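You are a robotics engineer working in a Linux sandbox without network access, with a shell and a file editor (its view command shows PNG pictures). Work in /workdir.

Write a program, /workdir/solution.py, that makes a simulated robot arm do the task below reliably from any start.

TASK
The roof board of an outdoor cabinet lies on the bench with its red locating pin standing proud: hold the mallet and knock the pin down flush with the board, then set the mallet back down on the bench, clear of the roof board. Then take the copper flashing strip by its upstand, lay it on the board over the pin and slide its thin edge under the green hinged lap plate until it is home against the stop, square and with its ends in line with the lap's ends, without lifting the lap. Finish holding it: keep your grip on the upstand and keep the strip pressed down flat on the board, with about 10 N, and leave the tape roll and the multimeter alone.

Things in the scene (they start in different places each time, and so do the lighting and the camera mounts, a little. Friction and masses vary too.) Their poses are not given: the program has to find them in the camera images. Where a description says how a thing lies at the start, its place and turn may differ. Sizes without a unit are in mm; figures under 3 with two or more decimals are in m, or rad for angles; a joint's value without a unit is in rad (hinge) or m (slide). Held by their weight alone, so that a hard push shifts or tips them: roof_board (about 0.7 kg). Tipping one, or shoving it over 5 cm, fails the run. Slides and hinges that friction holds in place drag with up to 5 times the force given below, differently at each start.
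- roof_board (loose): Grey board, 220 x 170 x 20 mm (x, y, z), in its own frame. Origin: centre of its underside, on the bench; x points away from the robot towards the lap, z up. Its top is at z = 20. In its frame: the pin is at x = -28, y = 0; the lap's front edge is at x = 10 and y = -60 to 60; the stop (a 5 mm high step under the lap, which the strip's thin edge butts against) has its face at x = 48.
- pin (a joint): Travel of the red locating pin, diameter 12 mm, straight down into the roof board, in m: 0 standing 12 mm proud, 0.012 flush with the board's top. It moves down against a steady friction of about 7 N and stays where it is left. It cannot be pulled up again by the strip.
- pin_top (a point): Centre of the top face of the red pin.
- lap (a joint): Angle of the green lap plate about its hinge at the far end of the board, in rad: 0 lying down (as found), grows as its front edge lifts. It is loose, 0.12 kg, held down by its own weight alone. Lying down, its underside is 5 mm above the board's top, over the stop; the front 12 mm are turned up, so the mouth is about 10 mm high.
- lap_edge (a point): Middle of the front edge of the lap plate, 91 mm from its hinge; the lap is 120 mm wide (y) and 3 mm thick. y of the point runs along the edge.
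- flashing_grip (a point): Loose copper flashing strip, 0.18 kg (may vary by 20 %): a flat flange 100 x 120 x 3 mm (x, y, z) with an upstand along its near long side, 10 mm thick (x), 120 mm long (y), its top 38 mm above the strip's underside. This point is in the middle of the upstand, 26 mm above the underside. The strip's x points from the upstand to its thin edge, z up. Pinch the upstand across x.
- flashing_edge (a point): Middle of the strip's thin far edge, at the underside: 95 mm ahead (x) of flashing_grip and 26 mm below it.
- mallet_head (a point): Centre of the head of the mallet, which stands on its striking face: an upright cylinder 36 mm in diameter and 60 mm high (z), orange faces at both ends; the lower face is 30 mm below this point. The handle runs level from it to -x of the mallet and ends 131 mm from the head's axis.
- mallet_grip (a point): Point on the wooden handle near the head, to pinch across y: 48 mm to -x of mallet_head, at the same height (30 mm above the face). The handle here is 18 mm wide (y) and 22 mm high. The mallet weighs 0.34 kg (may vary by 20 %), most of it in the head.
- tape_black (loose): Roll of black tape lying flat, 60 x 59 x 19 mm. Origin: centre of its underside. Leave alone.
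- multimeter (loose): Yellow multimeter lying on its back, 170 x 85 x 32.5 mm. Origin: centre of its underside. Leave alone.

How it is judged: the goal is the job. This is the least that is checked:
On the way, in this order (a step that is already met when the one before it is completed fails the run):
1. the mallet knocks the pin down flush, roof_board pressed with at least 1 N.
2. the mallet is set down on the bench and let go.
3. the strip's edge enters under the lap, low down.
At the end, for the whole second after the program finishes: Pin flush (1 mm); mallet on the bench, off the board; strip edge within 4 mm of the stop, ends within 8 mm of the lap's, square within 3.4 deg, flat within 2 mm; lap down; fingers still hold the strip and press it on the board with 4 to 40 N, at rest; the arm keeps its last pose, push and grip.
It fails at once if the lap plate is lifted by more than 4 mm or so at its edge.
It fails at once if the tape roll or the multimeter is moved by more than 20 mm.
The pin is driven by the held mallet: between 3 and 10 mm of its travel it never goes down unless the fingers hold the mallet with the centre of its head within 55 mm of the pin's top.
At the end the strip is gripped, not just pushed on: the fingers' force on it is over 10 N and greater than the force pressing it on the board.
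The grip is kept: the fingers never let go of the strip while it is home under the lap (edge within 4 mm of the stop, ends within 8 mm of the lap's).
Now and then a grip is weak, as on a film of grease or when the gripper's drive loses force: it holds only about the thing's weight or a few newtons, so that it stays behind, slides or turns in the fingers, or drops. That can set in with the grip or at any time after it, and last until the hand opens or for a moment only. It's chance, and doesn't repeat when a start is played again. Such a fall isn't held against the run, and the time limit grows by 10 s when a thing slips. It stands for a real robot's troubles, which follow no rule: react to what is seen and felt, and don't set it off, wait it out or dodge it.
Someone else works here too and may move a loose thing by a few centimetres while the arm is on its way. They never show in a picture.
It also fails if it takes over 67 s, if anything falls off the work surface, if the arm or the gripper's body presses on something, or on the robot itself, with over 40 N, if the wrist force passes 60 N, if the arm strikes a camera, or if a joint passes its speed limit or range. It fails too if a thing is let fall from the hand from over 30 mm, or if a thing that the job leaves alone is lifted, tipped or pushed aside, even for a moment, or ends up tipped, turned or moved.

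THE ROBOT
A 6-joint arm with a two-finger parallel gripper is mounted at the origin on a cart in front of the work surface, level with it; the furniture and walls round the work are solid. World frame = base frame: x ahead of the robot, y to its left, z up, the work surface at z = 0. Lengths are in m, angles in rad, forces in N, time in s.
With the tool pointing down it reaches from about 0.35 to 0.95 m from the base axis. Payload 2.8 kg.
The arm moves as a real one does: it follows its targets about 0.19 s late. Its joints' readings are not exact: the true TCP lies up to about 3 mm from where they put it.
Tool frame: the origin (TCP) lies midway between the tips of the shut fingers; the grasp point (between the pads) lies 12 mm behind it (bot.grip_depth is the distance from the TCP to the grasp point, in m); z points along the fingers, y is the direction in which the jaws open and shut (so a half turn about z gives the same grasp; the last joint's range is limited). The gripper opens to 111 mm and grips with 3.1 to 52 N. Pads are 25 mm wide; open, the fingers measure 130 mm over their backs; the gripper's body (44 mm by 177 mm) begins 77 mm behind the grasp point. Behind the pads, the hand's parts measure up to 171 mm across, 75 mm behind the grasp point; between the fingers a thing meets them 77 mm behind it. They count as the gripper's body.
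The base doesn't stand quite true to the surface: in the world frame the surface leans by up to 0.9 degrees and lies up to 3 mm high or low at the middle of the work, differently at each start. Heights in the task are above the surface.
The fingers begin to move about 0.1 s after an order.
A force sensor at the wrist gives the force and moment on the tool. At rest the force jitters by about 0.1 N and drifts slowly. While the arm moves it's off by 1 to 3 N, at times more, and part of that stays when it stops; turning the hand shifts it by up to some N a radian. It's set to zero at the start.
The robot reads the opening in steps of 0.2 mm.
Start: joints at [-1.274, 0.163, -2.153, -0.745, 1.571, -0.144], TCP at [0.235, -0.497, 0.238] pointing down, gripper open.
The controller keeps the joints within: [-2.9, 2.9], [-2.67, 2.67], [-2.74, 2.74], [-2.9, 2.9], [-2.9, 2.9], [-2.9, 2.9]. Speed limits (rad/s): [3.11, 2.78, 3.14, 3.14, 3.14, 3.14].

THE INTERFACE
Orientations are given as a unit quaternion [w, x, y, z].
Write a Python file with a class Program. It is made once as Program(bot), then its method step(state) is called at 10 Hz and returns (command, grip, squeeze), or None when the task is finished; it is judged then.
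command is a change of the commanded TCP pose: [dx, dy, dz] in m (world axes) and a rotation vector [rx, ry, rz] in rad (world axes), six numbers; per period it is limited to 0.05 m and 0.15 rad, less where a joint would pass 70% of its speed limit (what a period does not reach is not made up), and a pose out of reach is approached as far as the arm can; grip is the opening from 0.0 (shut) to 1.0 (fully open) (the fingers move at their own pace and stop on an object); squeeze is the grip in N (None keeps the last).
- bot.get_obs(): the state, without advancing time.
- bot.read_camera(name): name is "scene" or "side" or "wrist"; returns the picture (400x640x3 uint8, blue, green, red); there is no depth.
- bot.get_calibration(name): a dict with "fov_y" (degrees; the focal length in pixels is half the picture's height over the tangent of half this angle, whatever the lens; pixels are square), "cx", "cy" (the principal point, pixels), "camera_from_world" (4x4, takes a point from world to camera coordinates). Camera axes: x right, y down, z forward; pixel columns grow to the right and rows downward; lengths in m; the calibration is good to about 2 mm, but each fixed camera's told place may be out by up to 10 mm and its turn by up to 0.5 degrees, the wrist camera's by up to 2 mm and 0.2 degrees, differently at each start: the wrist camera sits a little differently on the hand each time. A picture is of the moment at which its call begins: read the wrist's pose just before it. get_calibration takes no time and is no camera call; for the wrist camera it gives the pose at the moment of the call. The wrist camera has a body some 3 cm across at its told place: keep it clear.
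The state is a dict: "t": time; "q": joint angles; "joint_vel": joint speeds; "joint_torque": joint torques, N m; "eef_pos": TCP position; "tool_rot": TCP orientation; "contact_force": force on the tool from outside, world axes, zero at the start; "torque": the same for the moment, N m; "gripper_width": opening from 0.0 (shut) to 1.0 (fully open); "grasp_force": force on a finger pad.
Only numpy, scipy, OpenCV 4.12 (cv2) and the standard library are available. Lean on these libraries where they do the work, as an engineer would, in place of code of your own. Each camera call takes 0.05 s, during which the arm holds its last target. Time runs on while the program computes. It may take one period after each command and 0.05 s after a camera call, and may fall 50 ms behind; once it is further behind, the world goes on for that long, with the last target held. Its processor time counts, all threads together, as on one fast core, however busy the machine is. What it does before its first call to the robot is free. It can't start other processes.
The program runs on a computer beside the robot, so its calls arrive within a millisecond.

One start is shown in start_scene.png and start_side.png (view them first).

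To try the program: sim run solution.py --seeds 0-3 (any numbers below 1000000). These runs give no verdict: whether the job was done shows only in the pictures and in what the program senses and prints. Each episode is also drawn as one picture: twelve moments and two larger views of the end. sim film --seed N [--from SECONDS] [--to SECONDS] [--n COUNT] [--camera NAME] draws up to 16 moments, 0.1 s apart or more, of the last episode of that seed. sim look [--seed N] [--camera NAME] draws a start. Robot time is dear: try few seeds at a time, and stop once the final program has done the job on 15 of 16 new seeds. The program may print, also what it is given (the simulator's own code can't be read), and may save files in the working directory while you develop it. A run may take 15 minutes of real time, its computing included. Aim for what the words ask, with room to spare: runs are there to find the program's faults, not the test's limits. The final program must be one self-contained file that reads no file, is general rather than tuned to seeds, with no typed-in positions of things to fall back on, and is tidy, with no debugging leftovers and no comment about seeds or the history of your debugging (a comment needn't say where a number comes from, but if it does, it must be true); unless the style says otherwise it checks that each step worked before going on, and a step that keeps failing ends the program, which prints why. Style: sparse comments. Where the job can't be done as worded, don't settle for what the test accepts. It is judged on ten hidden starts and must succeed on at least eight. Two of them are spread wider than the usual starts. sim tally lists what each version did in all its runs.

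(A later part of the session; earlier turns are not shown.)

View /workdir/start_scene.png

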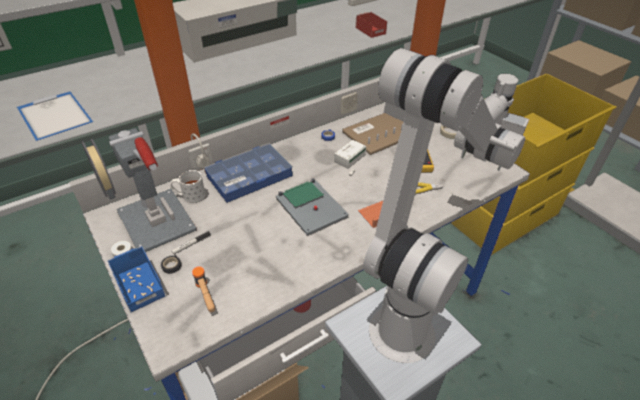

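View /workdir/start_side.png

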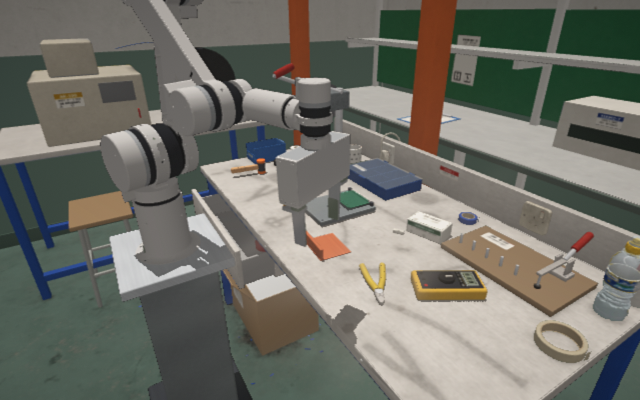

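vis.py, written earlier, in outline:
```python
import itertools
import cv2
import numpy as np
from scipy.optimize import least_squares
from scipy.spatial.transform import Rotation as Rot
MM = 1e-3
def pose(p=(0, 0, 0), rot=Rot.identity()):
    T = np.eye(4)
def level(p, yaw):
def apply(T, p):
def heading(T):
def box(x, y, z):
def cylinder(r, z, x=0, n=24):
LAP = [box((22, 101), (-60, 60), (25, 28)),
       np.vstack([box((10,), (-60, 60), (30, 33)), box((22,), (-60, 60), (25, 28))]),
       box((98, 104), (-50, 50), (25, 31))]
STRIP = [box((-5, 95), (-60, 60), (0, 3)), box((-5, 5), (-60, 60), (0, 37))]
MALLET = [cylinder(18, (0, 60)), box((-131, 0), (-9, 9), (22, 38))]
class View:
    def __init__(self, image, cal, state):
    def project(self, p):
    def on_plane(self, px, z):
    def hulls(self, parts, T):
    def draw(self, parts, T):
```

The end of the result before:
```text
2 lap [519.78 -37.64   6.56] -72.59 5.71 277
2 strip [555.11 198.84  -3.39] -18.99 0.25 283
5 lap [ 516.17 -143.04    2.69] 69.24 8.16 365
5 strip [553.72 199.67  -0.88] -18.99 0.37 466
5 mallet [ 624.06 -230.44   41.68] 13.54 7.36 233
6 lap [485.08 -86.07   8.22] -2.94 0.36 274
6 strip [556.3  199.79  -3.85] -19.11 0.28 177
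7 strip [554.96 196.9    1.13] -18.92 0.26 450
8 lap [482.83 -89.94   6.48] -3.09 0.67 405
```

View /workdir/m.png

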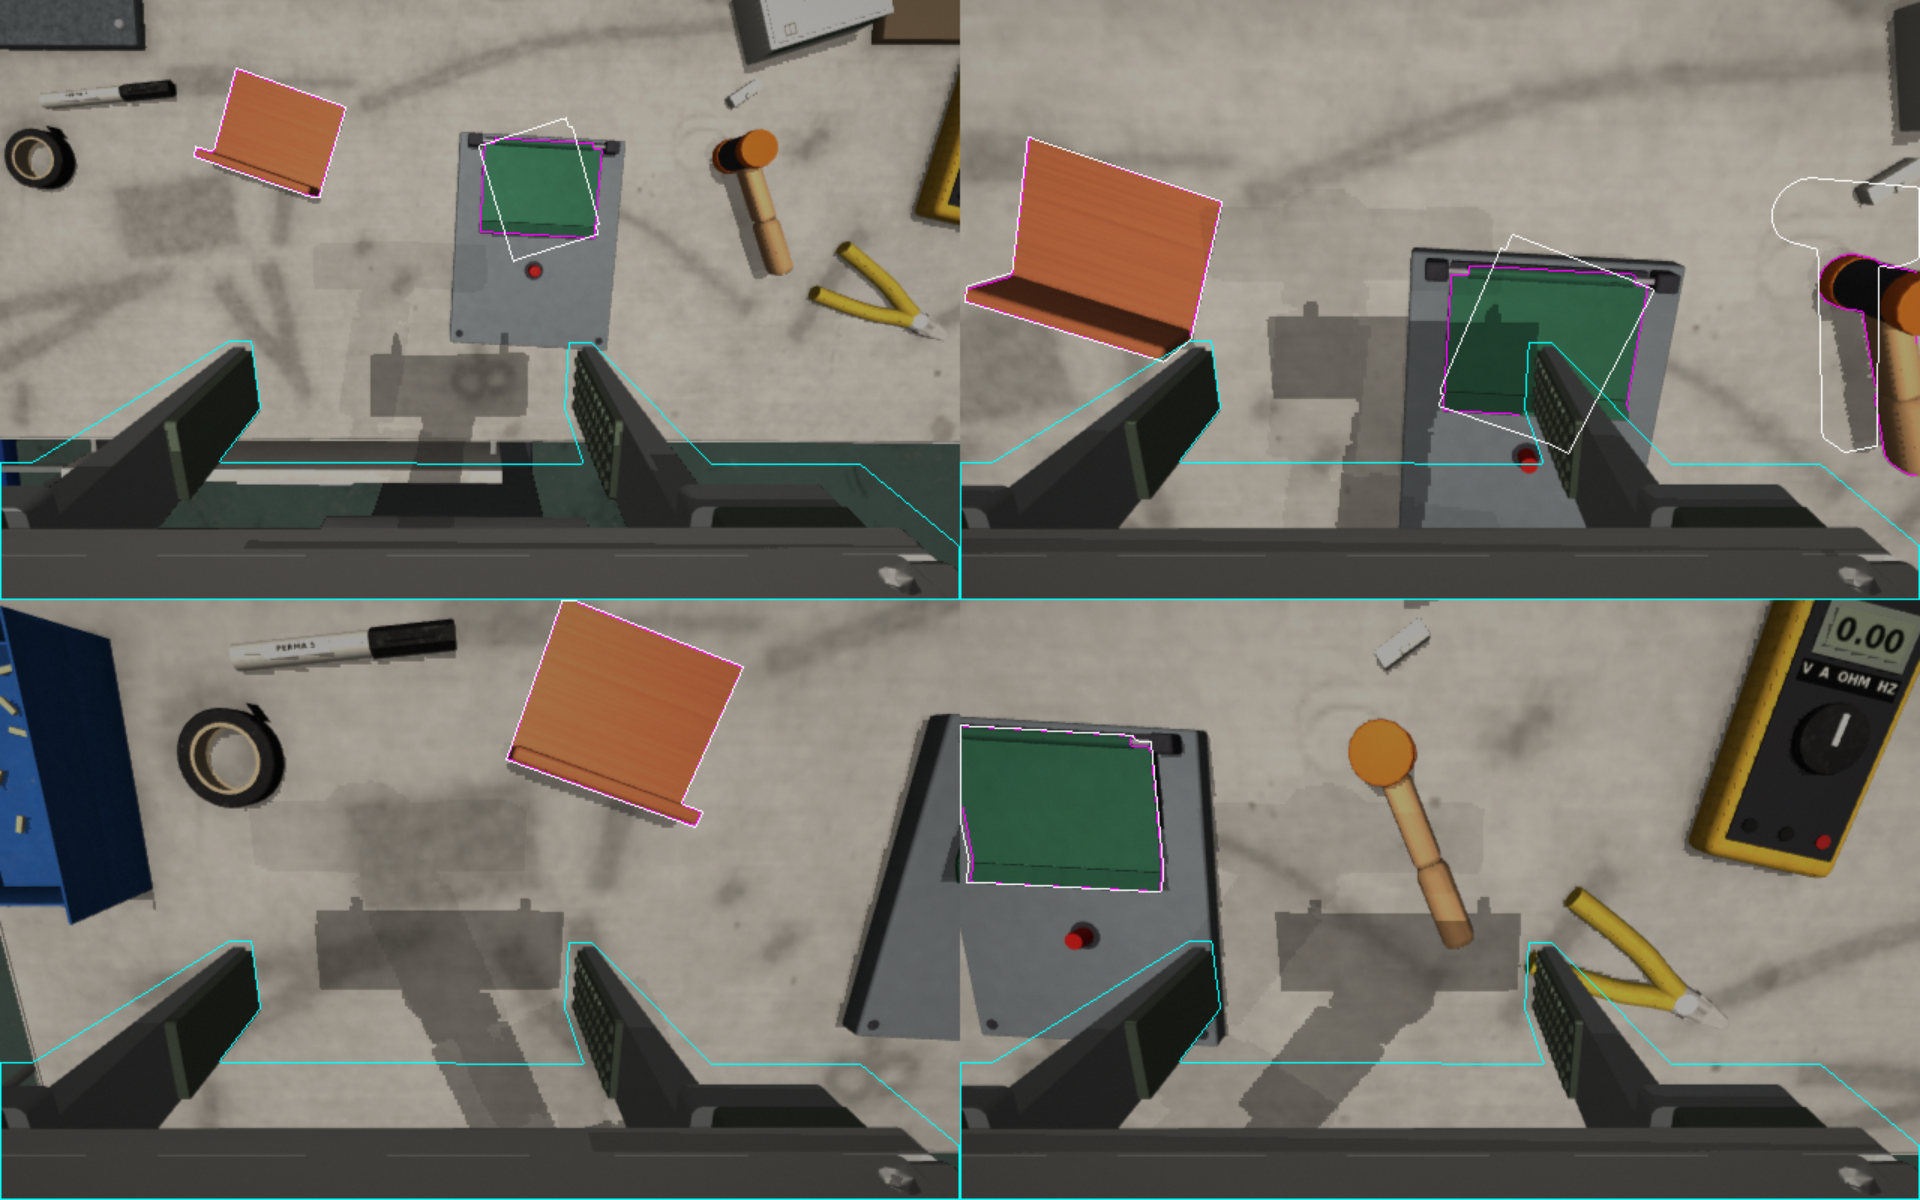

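```bash
cd /workdir; cat > t2.py <<'E'
from vis import *
import pickle
np.set_printoptions(precision=2,suppress=True,linewidth=200)
def cont(v,name,parts,lo,hi,T):
        m=cv2.inRange(v.hsv,lo,hi)
        if name=='mallet': m|=cv2.inRange(v.hsv,(0,0,0),(180,255,35))
        m&=~v.hand
        m=cv2.morphologyEx(m,cv2.MORPH_CLOSE,np.ones((3,3)))
        n,lab=cv2.connectedComponents(m); g=v.draw(parts,T)
        b=np.bincount(lab[g>0],minlength=n);b[0]=0
        c=max(cv2.findContours((lab==b.argmax()).astype(np.uint8),0,1)[0],key=len)[:,0]
        bad=cv2.dilate(v.hand,np.ones((7,7)));bad[:2]=bad[-2:]=255;bad[:,:2]=bad[:,-2:]=255
        return c[bad[c[:,1],c[:,0]]==0].astype(float)
V={i:View(*pickle.load(open(f'd/p1752_{i}_wrist.pk','rb'))) for i in (2,5,6,8)}
C={i:cont(v,'lap',LAP,(55,60,25),(95,255,255),level([.485,-.088,0],-.05)) for i,v in V.items()}
def lap(p): return [box((22,p[0]),(-60,60),(25,28)),np.vstack([box((10,),(-60,60),(p[1]-3,p[1])),box((22,),(-60,60),(25,28))]),box((p[2]-6,p[2]),(-p[3],p[3]),(25,p[4]))]
r=least_squares(lambda x:np.concatenate([V[i].distance(lap(x[4:]),level(x[:3]*MM,x[3]),C[i])+.5 for i in V]),[485,-88,0,-.05,101,33,104,50,31],loss='soft_l1')
print(r.x,np.abs(r.fun).mean());L=lap(r.x[4:]);B=level(r.x[:3]*MM,r.x[3])
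for i,v in V.items():
    q=least_squares(lambda x:v.distance(L,level(x[:3]*MM,x[3]),C[i])+.5,r.x[:4],loss='soft_l1');print(i,q.x[:3],np.degrees(q.x[3]),np.abs(q.fun).mean())
    m=cv2.inRange(v.hsv,(0,180,130),(4,255,255))&cv2.dilate(v.draw([cylinder(6,(20,32),-28)],B),np.ones((19,19)))
    if m.any(): print(' pin',apply(np.linalg.inv(B),v.on_plane(np.argwhere(m).mean(0)[::-1],B[2,3]+.032))*1e3)
p=V[8].on_plane([281,101],.06);print(p)
V2={i:V[i] for i in (2,5,8)}
C={i:cont(v,'mallet',MALLET,(4,75,25),(24,255,255),level([p[0],p[1],0],.35)) for i,v in V2.items()}
def mal(p): return [cylinder(18,(0,60)),box((-p[0],0),(-p[1],p[1]),(30-p[2],30+p[2])),box((-131,-p[0]),(-p[3],p[3]),(30-p[4],30+p[4]))]
r=least_squares(lambda x:np.concatenate([V[i].distance(mal(x[4:]),level(x[:3]*MM,x[3]),C[i])+.5 for i in V2]),[p[0]*1e3,p[1]*1e3,0,.35,80,9,9,10,10],loss='soft_l1')
print(r.x,np.abs(r.fun).mean());L=mal(r.x[4:])
for i,v in V2.items():
    q=least_squares(lambda x:v.distance(L,level(x[:3]*MM,x[3]),C[i])+.5,r.x[:4],loss='soft_l1');print(i,q.x[:3],np.degrees(q.x[3]),np.abs(q.fun).mean())
E
python3 t2.py
```

```text
[468.58 -87.65   3.33  -0.05 112.62  56.08 118.81  52.59  25.  ] 0.6465043062747582
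2 [469.14 -88.99   0.95] -2.9700472045305184 0.25468493808229264
 pin [-14.1   -0.85  32.  ]
5 [468.09 -88.15   3.54] -2.6429557313284135 0.47562733466383106
 pin [-14.26  -0.28  32.  ]
6 [468.58 -87.65   3.33] -3.0340254117081913 1.0692849575029197
8 [468.16 -87.02   2.62] -3.1111994118322266 0.48791001376994786
 pin [-14.31   0.14  32.  ]
[ 0.58 -0.3   0.06]
[ 574.14 -294.6     3.84    0.37   77.53    8.54    7.82   10.09    6.45] 0.5384153211707989
2 [ 574.84 -298.78   -3.64] 21.78949296247 0.32776119656116265
5 [ 571.94 -300.67   -3.52] 21.641956020668157 0.6221248188228405
8 [ 574.32 -294.39    0.92] 21.15599898767553 0.33467261538791115
```

```bash
cd /workdir; cat > t3.py <<'E'
from vis import *
import pickle
np.set_printoptions(precision=1,suppress=True,linewidth=200)
V={i:View(*pickle.load(open(f'd/p1752_{i}_wrist.pk','rb'))) for i in (2,5,6,8)}
O={5:(280,150,0),6:(130,160,660),8:(0,60,1320)}
P=dict(fl={5:(127,371),6:(877,505),8:(1340,385)},fr={5:(497,389),6:(865,174),8:(1722,404)},
 cl={5:(129,333),6:(917,498),8:(1345,346)},cr={5:(497,352),6:(908,171),8:(1722,364)},pin={5:(298,481),8:(1547,502)},ring={5:(292,461),8:(1569,491)},
 br={5:(511,111),6:(1164,212),8:(1664,103)},bl={5:(178,95),6:(1152,490)})
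X={}
for k,o in P.items():
    f=lambda p:np.concatenate([V[i].project(p)-((np.array(u)-(O[i][2],0)+.5)/3-.5+O[i][:2]) for i,u in o.items()])
    r=least_squares(f,[.5,-.08,.03]);X[k]=r.x;print(k,r.x*1e3,r.fun)
B=level([*X['pin'][:2],0],np.radians(-3))@level([.028,0,0],0)
for k in X:print(k,apply(np.linalg.inv(B),X[k])*1e3)
E
python3 t3.py
```

```text
fl [512.5 -68.3  84.7] [ 49.1  12.    0.1 -42.9 -11.   -5.3]
fr [ 459.  -118.3  -45.3] [-53.  -13.   -2.3  45.5  12.    4.3]
cl [522.  -68.7  80.8] [ 48.6  11.6  -0.  -42.8 -11.   -5.1]
cr [ 474.8 -118.7  -48.4] [-52.4 -13.5  -2.9  45.6  11.8   4.3]
pin [454.6 -87.1  35.6] [ 0.  -0.1 -0.   0.1]
ring [454.4 -87.1  24.5] [-0.   0.2  0.  -0.2]
br [ 578.3 -120.7  -27.5] [-44.4 -12.1  -5.   42.    9.9   2.2]
bl [604.  -41.8 152.6] [ 11.8  22.2  22.8 -15. ]
fl [28.8 21.8 84.7]
fr [-22.  -30.9 -45.3]
cl [38.4 22.  80.8]
cr [ -6.2 -30.5 -48.4]
pin [-28.    0.   35.6]
ring [-28.2   0.   24.5]
br [ 97.3 -27.  -27.5]
bl [118.8  53.1 152.6]
```

```bash
cd /workdir; sed -i 's/6:(877,505)/6:(865,174)/; s/fr={5:(497,389),6:(865,174)/fr={5:(497,389),6:(877,505)/; s/6:(917,498)/6:(908,171)/; s/cr={5:(497,352),6:(908,171)/cr={5:(497,352),6:(917,498)/; s/6:(1164,212)/6:(1152,490)/; s/bl={5:(178,95),6:(1152,490)/bl={5:(178,95),6:(1164,212)/' t3.py; python3 t3.py
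```

```text
fl [495.5 -29.4  35.2] [-0.6 -0.4 -1.3  0.5  0.2 -1.1]
fr [ 488.6 -149.3   34.6] [-0.5 -0.1 -0.5  0.5  0.2 -0.5]
cl [507.1 -30.1  30.8] [-0.5 -0.7 -1.5  0.6  0.1 -1. ]
cr [ 500.7 -149.3   31.3] [-0.5 -0.8 -1.   0.6  0.  -0.3]
pin [454.6 -87.1  35.6] [ 0.  -0.1 -0.   0.1]
ring [454.4 -87.1  24.5] [-0.   0.2  0.  -0.2]
br [ 581.2 -144.6   32.3] [-0.1 -0.2 -1.2  0.   0.  -0.9]
bl [586.5 -44.1  30.4] [-0.6 -1.2 -1.2  0.7]
fl [ 9.8 59.8 35.2]
fr [  9.2 -60.3  34.6]
cl [21.4 59.7 30.8]
cr [ 21.3 -59.7  31.3]
pin [-28.    0.   35.6]
ring [-28.2   0.   24.5]
br [101.4 -50.8  32.3]
bl [101.4  49.9  30.4]
```

```bash
cd /workdir; sed -i 's/^def lap(p).*/def lap(p): return [box((22,p[0]),(-60,60),(25,28)),np.vstack([box((10,),(-60,60),(29.5,32)),box((22,),(-60,60),(25,28))]),box((p[1]-8,p[1]),(-50,50),(26,30))]/; s/\[485,-88,0,-.05,101,33,104,50,31\]/[483,-88,3,-.05,99,105]/' t2.py; python3 t2.py
```

```text
[481.64 -88.27   2.86  -0.05  99.6  105.74] 0.5597009326820926
2 [481.29 -89.45   1.62] -3.0772553926799966 0.2718373434345968
 pin [-27.21  -1.03  32.  ]
5 [481.32 -88.72   2.46] -2.9451180117552527 0.2825308247002947
 pin [-27.66  -0.53  32.  ]
6 [483.26 -87.53   4.18] -2.93753790183893 0.2582932913374363
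8 [481.21 -87.54   2.02] -3.0086173108040835 0.39060142322671754
 pin [-27.6    0.36  32.  ]
[ 0.58 -0.3   0.06]
[ 574.14 -294.6     3.84    0.37   77.53    8.54    7.82   10.09    6.45] 0.5384153211707989
2 [ 574.84 -298.78   -3.64] 21.78949296247 0.32776119656116265
5 [ 571.94 -300.67   -3.52] 21.641956020668157 0.6221248188228405
8 [ 574.32 -294.39    0.92] 21.15599898767553 0.33467261538791115
```

```bash
cd /workdir; cat > vis.py <<'E'
"""Knock the roof board's pin flush with the mallet, then slide the flashing home under the lap."""
import itertools
from collections import namedtuple

import cv2
import numpy as np
from scipy.optimize import least_squares
from scipy.spatial.transform import Rotation as Rot

MM = 1e-3
UP = np.array([0.0, 0.0, 1.0])
OPENING = 111 * MM


def pose(p=(0, 0, 0), rot=Rot.identity()):
    T = np.eye(4)
    T[:3, :3], T[:3, 3] = rot.as_matrix(), p
    return T


def level(p, yaw=0.0):
    return pose(p, Rot.from_euler("z", yaw))


def down(p, yaw):
    return pose(p, Rot.from_euler("xz", [np.pi, yaw]))


def rotation(T):
    return Rot.from_matrix(T[:3, :3])


def heading(T):
    return np.arctan2(T[1, 0], T[0, 0])


def apply(T, p):
    return np.asarray(p) @ T[:3, :3].T + T[:3, 3]


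def shifted(T, d):
    return level(d) @ T


def tool_pose(state):
    return pose(state["eef_pos"], Rot.from_quat(state["tool_rot"], scalar_first=True))


inv, norm = np.linalg.inv, np.linalg.norm


def box(x, y, z):
    return np.array(list(itertools.product(x, y, z))) * MM


def cylinder(radius, z, x=0):
    turn = np.linspace(0, 2 * np.pi, 20, endpoint=False)
    return np.array([(x + radius * np.cos(a), radius * np.sin(a), h) for a in turn for h in z]) * MM


# Convex parts in the thing's frame, HSV ranges, and the middle of its outline.
Model = namedtuple("Model", "parts colours middle")

GREEN = ((55, 70, 20), (95, 255, 255))
COPPER = ((4, 95, 20), (15, 255, 255))
ORANGE = ((4, 150, 20), (21, 255, 255))
WOOD = ((10, 72, 20), (26, 150, 255))
BLACK = ((0, 0, 0), (180, 255, 35))

BOARD = Model([box((22, 99.5), (-60, 60), (25, 28)),
               np.vstack([box((10,), (-60, 60), (29.5, 32)), box((22,), (-60, 60), (25, 28))]),
               box((98, 105.5), (-50, 50), (26, 30))],
              [GREEN], np.array([57, 0, 28]) * MM)
STRIP = Model([box((-5, 95), (-60, 60), (0, 3)), box((-5, 5), (-60, 60), (0, 37))],
              [COPPER], np.array([42, 0, 6]) * MM)
MALLET = Model([cylinder(18, (0, 60)), box((-78, 0), (-8.5, 8.5), (22, 38)), box((-131, -78), (-10, 10), (23, 37))],
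               [ORANGE, WOOD, BLACK], np.array([-42, 0, 35]) * MM)

Sighting = namedtuple("Sighting", "pose score")


class View:
    """One wrist picture, in which things are located by fitting their outlines."""

    def __init__(self, image, calibration, state):
        self.hsv = cv2.cvtColor(image, cv2.COLOR_BGR2HSV)
        self.focal = image.shape[0] / 2 / np.tan(np.radians(calibration["fov_y"]) / 2)
        self.centre = np.array([calibration["cx"], calibration["cy"]])
        self.from_world = np.array(calibration["camera_from_world"])
        self.to_world = inv(self.from_world)
        self.tool = tool_pose(state)
        gap = state["gripper_width"] * OPENING / MM / 2
        hand = [box((-24, 24), (-130, 130), (-125, -92))]
        for s in (-1, 1):
            hand.append(np.vstack([box((-13, 13), (s * gap, s * (gap + 8)), (1,)),
                                   box((-14, 14), (s * gap, s * (gap + 22)), (-92,))]))
        self.hidden = self.draw(hand, self.tool)

    def project(self, p):
        q = apply(self.from_world, p)
        return self.centre + self.focal * q[..., :2] / np.maximum(q[..., 2:], 0.01)

    def on_plane(self, pixel, z):
        ray = self.to_world[:3, :3] @ np.append((pixel - self.centre) / self.focal, 1)
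        eye = self.to_world[:3, 3]
        return eye + ray * (z - eye[2]) / ray[2]

    def hulls(self, parts, T):
        for part in parts:
            px = self.project(apply(T, part))
            yield px[cv2.convexHull(px.astype(np.float32), returnPoints=False)[:, 0]]

    def draw(self, parts, T):
        mask = np.zeros(self.hsv.shape[:2], np.uint8)
        for hull in self.hulls(parts, T):
            cv2.fillConvexPoly(mask, np.round(hull * 16).astype(np.int32), 255, shift=4)
        return mask

    def distance(self, parts, T, pixels):
        """Signed distance of boundary pixels from the model's outline."""
        d = []
        for hull in self.hulls(parts, T):
            edge = np.roll(hull, -1, 0) - hull
            normal = edge[:, ::-1] * (1, -1) / (norm(edge, axis=1)[:, None] + 1e-9)
            d.append((pixels @ normal.T - (normal * hull).sum(1)).max(1))
        return np.min(d, 0) + 0.5

    def mask(self, colours):
        mask = np.bitwise_or.reduce([cv2.inRange(self.hsv, *c) for c in colours])
        return cv2.morphologyEx(mask, cv2.MORPH_CLOSE, np.ones((3, 3))) & ~self.hidden

    def outline(self, blob):
        pixels = np.vstack(cv2.findContours(blob, cv2.RETR_EXTERNAL, cv2.CHAIN_APPROX_NONE)[0])[:, 0]
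        unsure = cv2.dilate(self.hidden, np.ones((7, 7)), borderType=cv2.BORDER_CONSTANT, borderValue=255)
        pixels = pixels[unsure[pixels[:, 1], pixels[:, 0]] == 0]
        return pixels[::1 + len(pixels) // 200].astype(float)

    def fit(self, model, blob, guess, stiffness):
        """Refine a pose; stiffness holds height (per mm) and tilt (per 10 mrad) to the guess."""
        pixels = self.outline(blob)
        if len(pixels) < 30:
            return Sighting(guess, 0.0)
        prior = np.array([0.01, 0.01, stiffness[0], stiffness[1], stiffness[1], 0.01])

        def moved(x):
            T = guess.copy()
            T[:3, :3] = cv2.Rodrigues(x[3:] / 100)[0] @ guess[:3, :3]
            T[:3, 3] += x[:3] * MM
            return T

        def residual(x, scale):
            d = self.distance(model.parts, moved(x), pixels)
            return np.append(d / np.sqrt(1 + np.abs(d) / scale + (d / scale / 3) ** 2), prior * x)

        x = np.zeros(6)
        for scale in (6.0, 1.0):
            x = least_squares(residual, x, args=(scale,), max_nfev=10, ftol=3e-3, xtol=1e-3, x_scale=10).x
        T = moved(x)
        shape = self.draw(model.parts, T) & ~self.hidden
        overlap = cv2.countNonZero(shape & blob) / max(cv2.countNonZero(shape), 1)
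        return Sighting(T, overlap * np.mean(np.abs(self.distance(model.parts, T, pixels)) < 2.5))

    def track(self, model, guess, stiffness=(0.3, 3.0)):
        mask = self.mask(model.colours)
        count, labels = cv2.connectedComponents(mask)
        shape = self.draw(model.parts, guess) > 0
        hits = np.bincount(labels[shape], minlength=count)
        hits[0] = 0
        keep = hits > max(40, 0.03 * hits.max())
        if not keep.any():
            return Sighting(guess, 0.0)
        return self.fit(model, (keep * 255).astype(np.uint8)[labels], guess, stiffness)

    def search(self, model, z=0.0, stiffness=(1.0, 3.0)):
        count, labels, stats, centres = cv2.connectedComponentsWithStats(self.mask(model.colours))
        starts = []
        for i in np.flatnonzero(stats[1:, cv2.CC_STAT_AREA] > 300) + 1:
            middle = self.on_plane(centres[i], z + model.middle[2])
            guesses = [level(middle, yaw) @ level(-model.middle) for yaw in np.linspace(-np.pi, np.pi, 18, False)]
            size = cv2.countNonZero(self.draw(model.parts, guesses[0]))
            if not 0.35 * size < stats[i, cv2.CC_STAT_AREA] < 2.5 * size:
                continue
            blob = (labels == i).astype(np.uint8) * 255
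            pixels = self.outline(blob)
            if len(pixels) >= 30:
                starts += [(np.abs(self.distance(model.parts, T, pixels)).mean() / np.sqrt(size), blob, T)
                           for T in guesses if model is not BOARD or abs(heading(T)) < 1.5]
        starts.sort(key=lambda start: start[0])
        best = Sighting(None, 0.0)
        for _, blob, T in starts[:5]:
            best = max(best, self.fit(model, blob, T, stiffness), key=lambda s: s.score)
            if best.score > 0.88:
                break
        return best
E
cat > t1.py <<'E'
from vis import *
import pickle,time
np.set_printoptions(precision=2,suppress=True,linewidth=200)
for i in (2,5,6,7,8):
    v=View(*pickle.load(open(f'd/p1752_{i}_wrist.pk','rb')))
    for n,m in (('board',BOARD),('strip',STRIP),('mallet',MALLET)):
        t=time.time();s=v.search(m);t=time.time()-t
        if s.pose is None: print(i,n,'none');continue
        t2=time.time();s2=v.track(m,s.pose,(.1,.1));t2=time.time()-t2
        print(i,n,s.pose[:3,3]*1e3,rotation(s.pose).as_euler('xyz',True),round(s.score,2),round(t,3),'|',s2.pose[:3,3]*1e3,rotation(s2.pose).as_euler('xyz',True),round(s2.score,2),round(t2,3))
E
python3 t1.py
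```

```text
2 board [481.45 -89.65   0.2 ] [ 0.   -0.01 -3.13] 0.97 0.016 | [481.69 -89.43   0.29] [ 0.51 -0.58 -3.09] 0.97 0.008
2 strip [554.7  197.9   -0.76] [ -0.07   0.06 -18.98] 0.96 0.011 | [554.79 198.28  -1.44] [ -0.73   0.28 -18.96] 0.97 0.007
2 mallet [ 574.72 -296.98   -0.32] [-0.02 -0.01 21.75] 0.93 0.03 | [ 574.93 -299.24   -4.26] [-0.    0.37 21.5 ] 0.94 0.008
5 board [481.23 -88.9    1.71] [ 0.03  0.02 -2.92] 0.98 0.019 | [481.19 -88.37   2.95] [ 0.48  0.56 -3.16] 0.98 0.009
5 strip [553.69 199.45  -0.61] [ -0.09   0.07 -18.85] 0.98 0.012 | [553.58 199.41  -0.03] [ -0.35   0.75 -18.7 ] 0.98 0.007
5 mallet [ 572.84 -298.28   -0.81] [-0.02 -0.11 21.82] 0.96 0.017 | [ 573.04 -298.17   -0.47] [-0.48 -1.45 22.7 ] 0.94 0.011
6 board [483.06 -88.03   2.72] [-0.01 -0.03 -3.04] 0.99 0.014 | [483.02 -87.65   4.73] [-0.19  0.75 -3.08] 0.98 0.008
6 strip [639.67 170.35   0.62] [  0.02  -0.05 160.93] 0.94 0.016 | [635.99 171.14   7.64] [ -5.92  -5.72 161.54] 0.95 0.013
6 mallet [640.02 112.2    0.07] [ -0.06  -0.08 -20.22] 0.38 0.077 | [648.66  99.05  -8.17] [-26.48 -12.47 -21.07] 0.41 0.021
7 board none
7 strip [554.98 196.86   0.85] [ -0.06  -0.   -18.95] 0.98 0.011 | [554.94 197.05   1.37] [ -0.57   0.2  -18.99] 0.98 0.006
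7 mallet [638.35 258.    -1.5 ] [  0.18  -0.02 -86.82] 0.1 0.104 | [651.69 263.15 -28.1 ] [ 10.17  -1.18 -84.63] 0.23 0.017
8 board [481.38 -87.49   1.76] [-0.17  0.03 -3.05] 0.99 0.013 | [480.85 -88.79   4.03] [-1.02  1.48 -2.89] 0.98 0.009
8 strip none
8 mallet [ 574.27 -294.33    0.42] [ 0.01  0.06 21.19] 0.96 0.017 | [ 573.78 -294.45   -0.57] [-0.07  0.73 21.26] 0.96 0.01
```

```bash
cd /workdir; cat > exp1.py <<'E'
import pickle,os
np.set_printoptions(precision=2,suppress=True,linewidth=200)
class Program:
    def __init__(s,bot):
        s.bot=bot;s.state=bot.get_obs();s.cmd=tool_pose(s.state);s.grip=1.;s.sq=52.;s.g=s.run();s.n=0
        s.tag='d/e%d'%int(abs(bot.get_calibration('scene')['camera_from_world'][0][3])*1e6%10000);print(s.tag)
    def step(s,st):
        s.state=st;return next(s.g,None)
    def look(s):
        st=s.bot.get_obs();c=s.bot.get_calibration('wrist');im=s.bot.read_camera('wrist')
        pickle.dump((im,c,st),open(f'{s.tag}_{s.n:02d}.pk','wb'));s.n+=1
        return View(im,c,st)
    def tick(s,T):
        d=np.r_[T[:3,3]-s.cmd[:3,3],(rotation(T)*rotation(s.cmd).inv()).as_rotvec()];s.cmd=T
        yield d,s.grip,s.sq
    def wait(s,n):
        for _ in range(n): yield from s.tick(s.cmd)
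    def move(s,T,n,w=4):
        A=s.cmd;r=(rotation(T)*rotation(A).inv()).as_rotvec()
        for u in (1-np.cos(np.pi*np.arange(1,n+1)/n))/2:
            yield from s.tick(pose(A[:3,3]+u*(T[:3,3]-A[:3,3]),Rot.from_rotvec(u*r)*rotation(A)))
        yield from s.wait(w)
    def pr(s,x=''):
        st=s.state;print(x,round(st['t'],2),'cmd',round(s.cmd[2,3]*1e3,2),st['eef_pos']*1e3,st['contact_force'],st['torque'],round(st['grasp_force'],1),round(st['gripper_width']*111,1))
    def run(s):
        yield from s.move(down([.45,0,.38],0)@pose(rot=Rot.from_euler('y',.15)),23)
        v=s.look();B=v.search(BOARD).pose;M=v.search(MALLET).pose
        s.grip=.5
        yield from s.move(down(apply(M,[-.048,0,.10]),heading(M)),16)
        r=s.look().track(MALLET,M);M=r.pose;print(r.score,M[:3,3]*1e3)
        yield from s.move(down(apply(M,[-.048,0,.017]),heading(M)),9)
        r=s.look().track(MALLET,M);M=r.pose;print(r.score,M[:3,3]*1e3)
        s.grip=0
        for i in range(8): yield from s.wait(1);s.pr('close')
        yield from s.move(shifted(s.cmd,UP*.045),7);s.pr('lift')
        v=s.look();r=v.track(MALLET,shifted(M,UP*.045),(.05,.1));H=inv(v.tool)@r.pose;print(r.score,H[:3,3]*1e3,rotation(H).as_euler('xyz',True))
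        yield from s.move(down(apply(B,[-.076,0,.017+.045]),heading(B)),14);s.pr('over')
        v=s.look();v.hidden|=v.draw(MALLET.parts,v.tool@H);r=v.track(BOARD,B);B=r.pose;print(r.score,B[:3,3]*1e3)
        yield from s.move(down(apply(B,[-.076,0,.017+.036]),heading(B)),4);s.pr('near')
        f0=s.state['contact_force'][2]
        for i in range(45):
            yield from s.tick(shifted(s.cmd,-UP*.0006));s.pr()
            if i%5==4:
                v=s.look();r=v.track(MALLET,v.tool@H,(.05,.1));h=inv(v.tool)@r.pose;print('   inhand',round(r.score,2),h[:3,3]*1e3,rotation(h).as_euler('xyz',True))
            if s.state['contact_force'][2]-f0>40:break
        for i in range(5): yield from s.wait(1);s.pr()
        yield from s.move(shifted(s.cmd,UP*.03),6);s.pr('up')
        v=s.look();r=v.track(MALLET,v.tool@H,(.05,.1));h=inv(v.tool)@r.pose;print('   inhand',round(r.score,2),h[:3,3]*1e3,rotation(h).as_euler('xyz',True))
E
cat vis.py exp1.py > run.py; sim run run.py --seeds 1-2
```

```text
seed 1: ran (18.61 s, 0.06 s of it while the program computed)
  peaks (forces smoothed over 0.04 s; joint_speed as a share of its limit): {'wrist_N': 1.24, 'joint_speed': 0.45}
  printed:
    d/e9513
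    0.06703483827777636 [ 719.87 -503.41  124.92]
    0.14368445848860265 [ 733.33 -521.7   197.14]
    close 6.31 cmd 141.87 [ 671.17 -456.41  153.54] [ 0.01  0.36 -0.11] [ 0.01  0.   -0.  ] 0.0 55.5
    close 6.41 cmd 141.87 [ 671.16 -456.47  153.82] [-0.28  0.39 -0.03] [ 0.01 -0.01 -0.01] 0.0 48.0
    close 6.51 cmd 141.87 [ 671.15 -456.49  153.9 ] [ 0.09  0.37 -0.13] [-0.    0.01 -0.01] 0.0 36.3
    close 6.61 cmd 141.87 [ 671.11 -456.54  153.96] [-0.07  0.52 -0.29] [ 0.01  0.   -0.  ] 0.0 23.9
    close 6.71 cmd 141.87 [ 671.15 -456.54  154.05] [-0.25  0.4   0.02] [ 0.01 -0.   -0.01] 0.0 11.7
    close 6.81 cmd 141.87 [ 671.19 -456.54  154.16] [ 0.06  0.66 -0.33] [0.02 0.01 0.01] 0.0 2.0
    close 6.91 cmd 141.87 [ 671.31 -456.39  154.13] [-0.02  0.38 -0.07] [-0.01 -0.01  0.01] 0.0 0.4
    close 7.01 cmd 141.87 [ 671.27 -456.42  154.13] [ 0.08  0.24 -0.13] [ 0.02 -0.   -0.  ] 0.0 0.4
    lift 8.11 cmd 186.87 [ 671.32 -456.2   198.68] [ 0.46  0.02 -0.04] [-0.01 -0.01  0.  ] 0.0 0.4
    0.2437461651511724 [131.11   0.51 -95.27] [-152.36   46.81    3.86]
    over 9.96 cmd 60.7 [420.79  -7.05  91.04] [-0.2   0.39 -0.18] [0.   0.01 0.01] 0.0 0.4
    0.9877579227959324 [465.16  58.75  -0.88]
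    near 10.81 cmd 52.33 [418.12  -3.41  80.84] [ 0.09  0.53 -0.01] [-0.   -0.02  0.01] 0.0 0.4
     10.91 cmd 51.73 [418.2   -3.39  80.93] [0.55 0.64 0.11] [ 0.   -0.01 -0.  ] 0.0 0.4
     11.01 cmd 51.13 [418.52  -3.46  81.27] [0.09 0.44 0.03] [ 0.   -0.01  0.01] 0.0 0.4
     11.11 cmd 50.53 [418.67  -3.5   81.  ] [0.32 0.7  0.26] [-0.01  0.01  0.  ] 0.0 0.4
     11.21 cmd 49.93 [418.44  -3.47  80.04] [0.23 0.42 0.41] [ 0.01 -0.01 -0.  ] 0.0 0.4
     11.31 cmd 49.33 [418.24  -3.41  79.11] [0.09 0.73 0.05] [-0.   -0.    0.01] 0.0 0.4
       inhand 0.0 [131.11   0.51 -95.27] [-152.36   46.81    3.86]
     11.46 cmd 48.73 [418.17  -3.4   78.18] [0.38 0.38 0.08] [ 0.01 -0.01  0.02] 0.0 0.4
     11.56 cmd 48.13 [418.26  -3.43  77.82] [0.42 0.29 0.14] [ 0.   -0.02  0.  ] 0.0 0.4
     11.66 cmd 47.53 [418.29  -3.42  77.37] [0.3  0.09 0.2 ] [ 0.01 -0.01  0.01] 0.0 0.4
     11.76 cmd 46.93 [418.26  -3.43  76.74] [0.6  0.34 0.1 ] [-0.   -0.01  0.01] 0.0 0.4
     11.86 cmd 46.33 [418.23  -3.44  76.09] [-0.02  0.35  0.29] [-0.01  0.01 -0.01] 0.0 0.4
       inhand 0.0 [131.11   0.51 -95.27] [-152.36   46.81    3.86]
     12.01 cmd 45.73 [418.16  -3.39  75.19] [ 0.64 -0.14  0.04] [-0.01  0.    0.01] 0.0 0.4
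     12.11 cmd 45.13 [418.26  -3.43  74.84] [ 0.23  0.14 -0.12] [ 0.02 -0.    0.01] 0.0 0.4
     12.21 cmd 44.53 [418.27  -3.43  74.35] [0.26 0.55 0.37] [-0.   -0.01  0.02] 0.0 0.4
     12.31 cmd 43.93 [418.26  -3.43  73.72] [0.38 0.49 0.16] [ 0.01 -0.    0.  ] 0.0 0.4
     12.41 cmd 43.33 [418.24  -3.43  73.09] [-0.03  0.22  0.56] [-0.   -0.01 -0.  ] 0.0 0.4
       inhand 0.0 [131.11   0.51 -95.27] [-152.36   46.81    3.86]
     12.56 cmd 42.73 [418.18  -3.42  72.2 ] [0.39 0.45 0.43] [ 0.   -0.02  0.01] 0.0 0.4
     12.66 cmd 42.13 [418.25  -3.4   71.83] [-0.1   0.54  0.69] [-0.01 -0.01  0.  ] 0.0 0.4
     12.76 cmd 41.53 [418.31  -3.44  71.37] [-0.2   0.68  0.85] [ 0.01 -0.   -0.  ] 0.0 0.4
     12.86 cmd 40.93 [418.27  -3.42  70.73] [-0.06  0.61  0.35] [ 0.02 -0.02  0.01] 0.0 0.4
     12.96 cmd 40.33 [418.22  -3.41  70.09] [0.35 0.73 0.57] [-0.02  0.01  0.  ] 0.0 0.4
       inhand 0.0 [131.11   0.51 -95.27] [-152.36   46.81    3.86]
     13.11 cmd 39.73 [418.18  -3.42  69.22] [0.14 0.91 0.46] [0.01 0.01 0.02] 0.0 0.4
     13.21 cmd 39.13 [418.25  -3.42  68.84] [0.13 0.49 0.76] [-0.   -0.01  0.01] 0.0 0.4
     13.31 cmd 38.53 [418.29  -3.43  68.38] [0.52 0.76 0.32] [ 0.01 -0.    0.01] 0.0 0.4
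     13.41 cmd 37.93 [418.28  -3.44  67.74] [0.15 0.23 0.07] [ 0.01 -0.02  0.01] 0.0 0.4
     13.51 cmd 37.33 [418.23  -3.44  67.09] [0.15 0.71 0.63] [-0.   -0.02 -0.  ] 0.0 0.4
       inhand 0.0 [131.11   0.51 -95.27] [-152.36   46.81    3.86]
     13.66 cmd 36.73 [418.16  -3.44  66.19] [0.47 0.56 0.24] [-0.    0.    0.01] 0.0 0.4
     13.76 cmd 36.13 [418.23  -3.46  65.83] [0.28 0.65 0.38] [-0.    0.01  0.01] 0.0 0.4
     13.86 cmd 35.53 [418.27  -3.42  65.35] [ 0.45  0.9  -0.37] [-0.01 -0.01  0.01] 0.0 0.4
     13.96 cmd 34.93 [418.28  -3.44  64.74] [-0.01  0.97  0.05] [ 0.   -0.02  0.01] 0.0 0.4
     14.06 cmd 34.33 [418.22  -3.42  64.08] [ 0.37  0.59 -0.06] [0.   0.02 0.01] 0.0 0.4
       inhand 0.0 [131.11   0.51 -95.27] [-152.36   46.81    3.86]
     14.21 cmd 33.73 [418.13  -3.41  63.19] [0.23 0.64 0.43] [-0. -0.  0.] 0.0 0.4
     14.31 cmd 33.13 [418.2   -3.42  62.82] [0.36 0.71 0.26] [ 0.   -0.01  0.01] 0.0 0.4
     14.41 cmd 32.53 [418.24  -3.43  62.35] [-0.03  0.85  0.06] [-0.   -0.03  0.03] 0.0 0.4
     14.51 cmd 31.93 [418.19  -3.42  61.72] [ 0.09  1.06 -0.26] [ 0.01 -0.    0.  ] 0.0 0.4
     14.61 cmd 31.33 [418.15  -3.39  61.05] [0.16 0.85 0.16] [0.02 0.01 0.02] 0.0 0.4
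       inhand 0.0 [131.11   0.51 -95.27] [-152.36   46.81    3.86]
     14.76 cmd 30.73 [417.99  -3.39  60.16] [ 0.41  0.96 -0.01] [-0.01 -0.    0.02] 0.0 0.4
     14.86 cmd 30.13 [418.1   -3.39  59.78] [0.34 0.66 0.38] [-0.01 -0.    0.02] 0.0 0.4
     14.96 cmd 29.53 [418.11  -3.39  59.31] [ 0.06  0.53 -0.05] [ 0.   -0.01  0.01] 0.0 0.4
     15.06 cmd 28.93 [418.06  -3.37  58.67] [0.37 0.76 0.11] [-0.01  0.01  0.01] 0.0 0.4
     15.16 cmd 28.33 [418.    -3.38  58.02] [0.08 0.39 0.27] [ 0.   -0.02  0.  ] 0.0 0.4
       inhand 0.0 [131.11   0.51 -95.27] [-152.36   46.81    3.86]
     15.31 cmd 27.73 [417.87  -3.35  57.12] [ 0.09  0.66 -0.31] [-0.01 -0.01  0.01] 0.0 0.4
     15.41 cmd 27.13 [417.92  -3.36  56.73] [0.37 0.35 0.12] [-0.01  0.    0.01] 0.0 0.4
     15.51 cmd 26.53 [417.92  -3.37  56.25] [0.31 0.73 0.19] [-0.   -0.02  0.02] 0.0 0.4
     15.61 cmd 25.93 [417.85  -3.34  55.62] [ 0.1   0.42 -0.17] [ 0.   -0.01  0.02] 0.0 0.4
     15.71 cmd 25.33 [417.76  -3.34  54.94] [-0.35  0.5  -0.24] [ 0.01 -0.    0.01] 0.0 0.4
       inhand 0.0 [131.11   0.51 -95.27] [-152.36   46.81    3.86]
     15.86 cmd 25.33 [417.6   -3.28  54.03] [-0.33  0.6  -0.1 ] [ 0.01 -0.    0.01] 0.0 0.4
     15.96 cmd 25.33 [417.58  -3.31  53.81] [-0.33  0.53  0.1 ] [ 0.01 -0.02  0.02] 0.0 0.4
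     16.06 cmd 25.33 [417.63  -3.29  53.86] [-0.08  0.31 -0.25] [-0.    0.01 -0.  ] 0.0 0.4
     16.16 cmd 25.33 [417.61  -3.3   53.84] [-0.12  0.52 -0.12] [ 0.   -0.01  0.01] 0.0 0.4
     16.26 cmd 25.33 [417.71  -3.32  53.92] [-0.16  0.39  0.13] [-0.01 -0.01  0.  ] 0.0 0.4
    up 17.26 cmd 55.33 [417.56  -3.27  83.12] [-0.05  0.37 -0.13] [-0. -0. -0.] 0.0 0.4
       inhand 0.0 [131.11   0.51 -95.27] [-152.36   46.81    3.86]
seed 2: ran (18.55 s)
  peaks (forces smoothed over 0.04 s; joint_speed as a share of its limit): {'wrist_N': 31.66, 'joint_speed': 0.33}; upsets: ['mallet was moved 19 mm at 3.9 s']
  printed:
    d/e2750
    0.9721318432593011 [475.42 178.38   0.82]
    0.9822031803575842 [475.09 179.06   0.23]
    close 6.25 cmd 17.84 [432.74 199.15  19.35] [ 0.12 -0.18 -0.09] [-0.   -0.01  0.01] 0.0 55.5
    close 6.35 cmd 17.84 [432.81 199.05  19.39] [0.09 0.29 0.09] [0.01 0.01 0.02] 0.0 48.0
    close 6.45 cmd 17.84 [432.65 199.09  19.09] [ 0.24 -0.04  0.35] [ 0.01 -0.   -0.  ] 0.0 36.3
    close 6.55 cmd 17.84 [432.37 199.01  18.57] [ 0.25 -0.07 -0.19] [-0.   -0.01 -0.01] 0.0 23.9
    close 6.65 cmd 17.84 [432.22 199.08  18.38] [-0.26 -0.34  0.2 ] [ 0.04 -0.01  0.01] 51.7 17.7
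    close 6.75 cmd 17.84 [432.22 199.12  18.41] [-0.09 -0.06  0.34] [ 0.02 -0.04 -0.  ] 51.7 17.7
    close 6.85 cmd 17.84 [432.19 199.12  18.39] [-0.01 -0.27  0.46] [ 0.02 -0.04 -0.01] 51.7 17.7
    close 6.95 cmd 17.84 [432.28 199.14  18.44] [-0.   -0.1   0.09] [ 0.01 -0.03 -0.  ] 51.7 17.7
    lift 8.05 cmd 62.84 [432.34 199.14  62.74] [ 0.2  -0.01 -3.01] [0.05 0.13 0.  ] 51.7 17.7
    0.9839425710777369 [47.47  0.64 18.48] [-179.73   -0.19   -0.23]
    over 9.9 cmd 61.13 [487.37  17.18  61.76] [-0.07  0.1  -3.24] [0.04 0.13 0.01] 51.7 17.7
    0.9842942864596922 [561.91   6.56  -0.87]
    near 10.75 cmd 52.26 [487.59  17.07  52.76] [ 0.27  0.2  -3.48] [ 0.01  0.14 -0.  ] 51.7 17.7
     10.85 cmd 51.66 [487.74  17.02  52.9 ] [ 0.12 -0.23 -3.23] [ 0.03  0.14 -0.  ] 51.7 17.7
     10.95 cmd 51.06 [487.99  17.61  53.17] [ 0.24 -0.36 -3.11] [0.02 0.13 0.  ] 51.7 17.7
     11.05 cmd 50.46 [488.11  18.25  53.  ] [ 0.19 -0.03 -2.84] [0.04 0.13 0.01] 51.7 17.7
     11.15 cmd 49.86 [487.89  18.56  52.08] [ 0.01  0.11 -3.47] [0.01 0.14 0.  ] 51.7 17.7
     11.25 cmd 49.26 [487.66  18.72  51.12] [-0.34  0.06 -3.31] [0.02 0.13 0.  ] 51.7 17.7
       inhand 0.98 [47.43  0.67 18.47] [-179.79   -0.17   -0.32]
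     11.4 cmd 48.66 [487.5   18.77  50.16] [ 0.13 -0.24 -2.93] [ 0.03  0.12 -0.01] 51.7 17.7
     11.5 cmd 48.06 [487.58  18.93  49.82] [-0.25 -0.18 -3.07] [0.04 0.11 0.02] 51.7 17.7
     11.6 cmd 47.46 [487.54  18.97  49.3 ] [-0.19 -0.13 -3.17] [0.03 0.12 0.01] 51.7 17.7
     11.7 cmd 46.86 [487.49  18.96  48.67] [ 0.02  0.01 -3.18] [0.03 0.11 0.  ] 51.7 17.7
     11.8 cmd 46.26 [487.67  18.95  48.28] [-1.61  0.23  2.05] [ 0.02  0.21 -0.01] 51.7 17.7
       inhand 0.98 [47.53  0.59 18.52] [-179.74    0.1    -0.29]
     11.95 cmd 45.66 [487.95  18.94  47.93] [-3.29  0.24  9.08] [0.06 0.34 0.01] 51.7 17.7
     12.05 cmd 45.06 [488.09  18.91  47.68] [-3.36  0.2   8.94] [0.05 0.4  0.  ] 51.7 17.7
     12.15 cmd 44.46 [488.05  18.92  47.18] [-2.97  0.7   8.77] [ 0.06  0.31 -0.  ] 51.7 17.7
     12.25 cmd 43.86 [488.05  18.93  46.61] [-2.13  0.37  8.62] [0.07 0.15 0.01] 51.7 17.7
     12.35 cmd 43.26 [488.01  18.93  46.01] [-1.62  0.34  8.8 ] [0.08 0.02 0.01] 51.7 17.7
       inhand 0.98 [47.72  0.63 18.17] [-179.81    0.37   -0.38]
     12.5 cmd 42.66 [487.99  18.93  45.23] [-0.76 -0.07  8.44] [ 0.09 -0.21  0.03] 51.7 17.7
     12.6 cmd 42.06 [487.95  18.97  44.81] [-1.02  0.16  8.43] [ 0.09 -0.23  0.04] 51.7 17.7
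     12.7 cmd 41.46 [487.97  18.96  44.33] [-0.32 -0.03  9.18] [ 0.11 -0.32  0.02] 51.7 17.7
     12.8 cmd 40.86 [487.93  18.94  43.75] [0.42 0.88 8.79] [ 0.12 -0.48  0.03] 51.7 17.7
     12.9 cmd 40.26 [487.89  18.94  43.15] [0.67 0.72 8.73] [ 0.1  -0.64  0.04] 51.7 17.7
       inhand 0.98 [47.77  0.59 18.08] [-179.78    0.44   -0.38]
     13.05 cmd 39.66 [487.86  18.97  42.39] [2.21 0.84 8.7 ] [ 0.12 -0.87  0.04] 51.7 17.7
     13.15 cmd 39.06 [487.89  18.96  41.98] [2.45 0.57 8.83] [ 0.11 -0.92  0.05] 51.7 17.7
     13.25 cmd 38.46 [487.83  18.97  41.47] [2.39 1.03 9.12] [ 0.13 -1.02  0.06] 51.7 17.7
     13.35 cmd 37.86 [487.8   18.96  40.89] [3.31 0.6  8.28] [ 0.13 -1.2   0.05] 51.7 17.7
     13.45 cmd 37.26 [487.75  18.95  40.33] [2.83 0.13 8.59] [ 0.07 -1.17  0.04] 51.7 17.7
       inhand 0.98 [47.79  0.56 18.25] [-179.79    0.63   -0.38]
     13.6 cmd 36.66 [487.58  18.99  39.41] [ 2.92 -0.37  8.59] [-0.02 -1.18  0.02] 51.7 17.7
     13.7 cmd 36.06 [487.54  19.01  38.96] [ 3.63 -0.22  8.52] [-0.03 -1.24  0.02] 51.7 17.7
     13.8 cmd 35.46 [487.45  19.    38.42] [ 3.12 -0.16  8.9 ] [-0.02 -1.11  0.03] 51.7 17.7
     13.9 cmd 34.86 [487.37  19.    37.8 ] [ 4.03 -0.04  8.74] [-0.07 -1.21  0.01] 51.7 17.7
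     14.0 cmd 34.26 [487.23  18.99  37.14] [ 3.55 -0.52  8.34] [-0.08 -1.23  0.01] 51.7 17.7
       inhand 0.98 [47.79  0.57 18.21] [-179.8     0.64   -0.3 ]
     14.15 cmd 33.66 [487.02  19.05  36.19] [ 3.75 -0.17  8.9 ] [-0.08 -1.17  0.02] 51.7 17.7
     14.25 cmd 33.06 [487.08  19.16  35.94] [-6.17  1.59 20.07] [0.28 0.57 0.03] 51.9 17.7
     14.35 cmd 32.46 [487.37  19.15  35.84] [-7.43  1.63 23.72] [0.3  0.68 0.06] 52.0 17.7
     14.45 cmd 31.86 [487.62  19.12  35.67] [-8.09  2.06 28.29] [0.34 0.72 0.06] 52.0 17.7
     14.55 cmd 31.26 [487.77  19.13  35.38] [-9.47  2.62 29.31] [0.46 0.96 0.08] 52.0 17.7
       inhand 0.98 [47.78  1.11 17.67] [-179.92    1.05    0.24]
     14.7 cmd 30.66 [487.55  19.16  34.45] [-9.24  2.25 30.85] [0.35 1.   0.04] 52.0 17.7
     14.8 cmd 30.06 [487.45  19.15  33.96] [-8.01  1.77 28.72] [0.27 0.67 0.03] 52.0 17.7
     14.9 cmd 29.46 [487.36  19.14  33.42] [-8.19  1.67 29.64] [0.25 0.78 0.04] 52.0 17.7
     15.0 cmd 28.86 [487.17  19.18  32.71] [-9.25  1.89 29.59] [0.26 0.97 0.02] 52.0 17.7
     15.1 cmd 28.26 [487.05  19.2   32.04] [-9.53  2.29 28.95] [0.22 0.88 0.03] 52.0 17.7
       inhand 0.98 [49.71  1.03 13.08] [-179.78    4.83    0.25]
     15.25 cmd 27.66 [487.48  19.11  31.34] [-8.94  1.17 29.14] [ 0.06  0.75 -0.01] 52.0 17.7
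     15.35 cmd 27.06 [487.68  19.09  31.04] [-9.14  1.46 29.26] [0.13 0.8  0.01] 52.0 17.7
     15.45 cmd 26.46 [487.46  19.12  30.34] [-7.93  1.27 27.44] [0.16 0.72 0.02] 52.0 17.7
     15.55 cmd 25.86 [487.24  19.17  29.61] [-8.82  1.79 27.4 ] [0.19 0.86 0.03] 52.0 17.7
     15.65 cmd 25.26 [487.04  19.19  28.89] [-7.92  1.73 26.68] [0.19 0.75 0.01] 52.0 17.7
       inhand 0.78 [50.94  1.28  9.82] [179.71   8.63   0.23]
     15.8 cmd 25.26 [486.79  19.21  27.93] [-7.67  1.84 25.99] [0.17 0.67 0.01] 52.0 17.7
     15.9 cmd 25.26 [486.62  19.21  27.56] [-7.49  1.93 25.57] [0.16 0.64 0.02] 52.0 17.7
     16.0 cmd 25.26 [486.67  19.23  27.56] [-7.8   1.66 25.17] [0.16 0.65 0.  ] 52.0 17.7
     16.1 cmd 25.26 [486.7   19.24  27.59] [-7.74  1.64 25.33] [ 0.16  0.66 -0.  ] 52.0 17.7
     16.2 cmd 25.26 [486.7   19.21  27.61] [-7.86  1.79 25.42] [0.16 0.65 0.01] 52.0 17.7
    up 17.2 cmd 55.26 [487.49  19.1   55.64] [-0.14  0.02 -3.5 ] [ 0.01  0.13 -0.  ] 52.0 17.7
       inhand 0.75 [51.22  1.3   8.65] [179.7    9.18   0.19]
seed 1 drawn, picture: /workdir/pics/film_5_1.png
seed 2 drawn, picture: /workdir/pics/film_5_2.png
2 run
```

```bash
cd /workdir; python3 -c "
import cv2,numpy as np,pickle,glob
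L=lambda f:pickle.load(open('d/'+f+'.pk','rb'))[0]
n=len(glob.glob('d/e2750*'))
I=[L(f) for f in ['e9513_00','e2750_00','e2750_01','e2750_02','e2750_04','e2750_%02d'%(n-1)]]
cv2.imwrite('m.png',np.vstack([np.hstack(I[i:i+2]) for i in range(0,6,2)]))"
```

View /workdir/m.png

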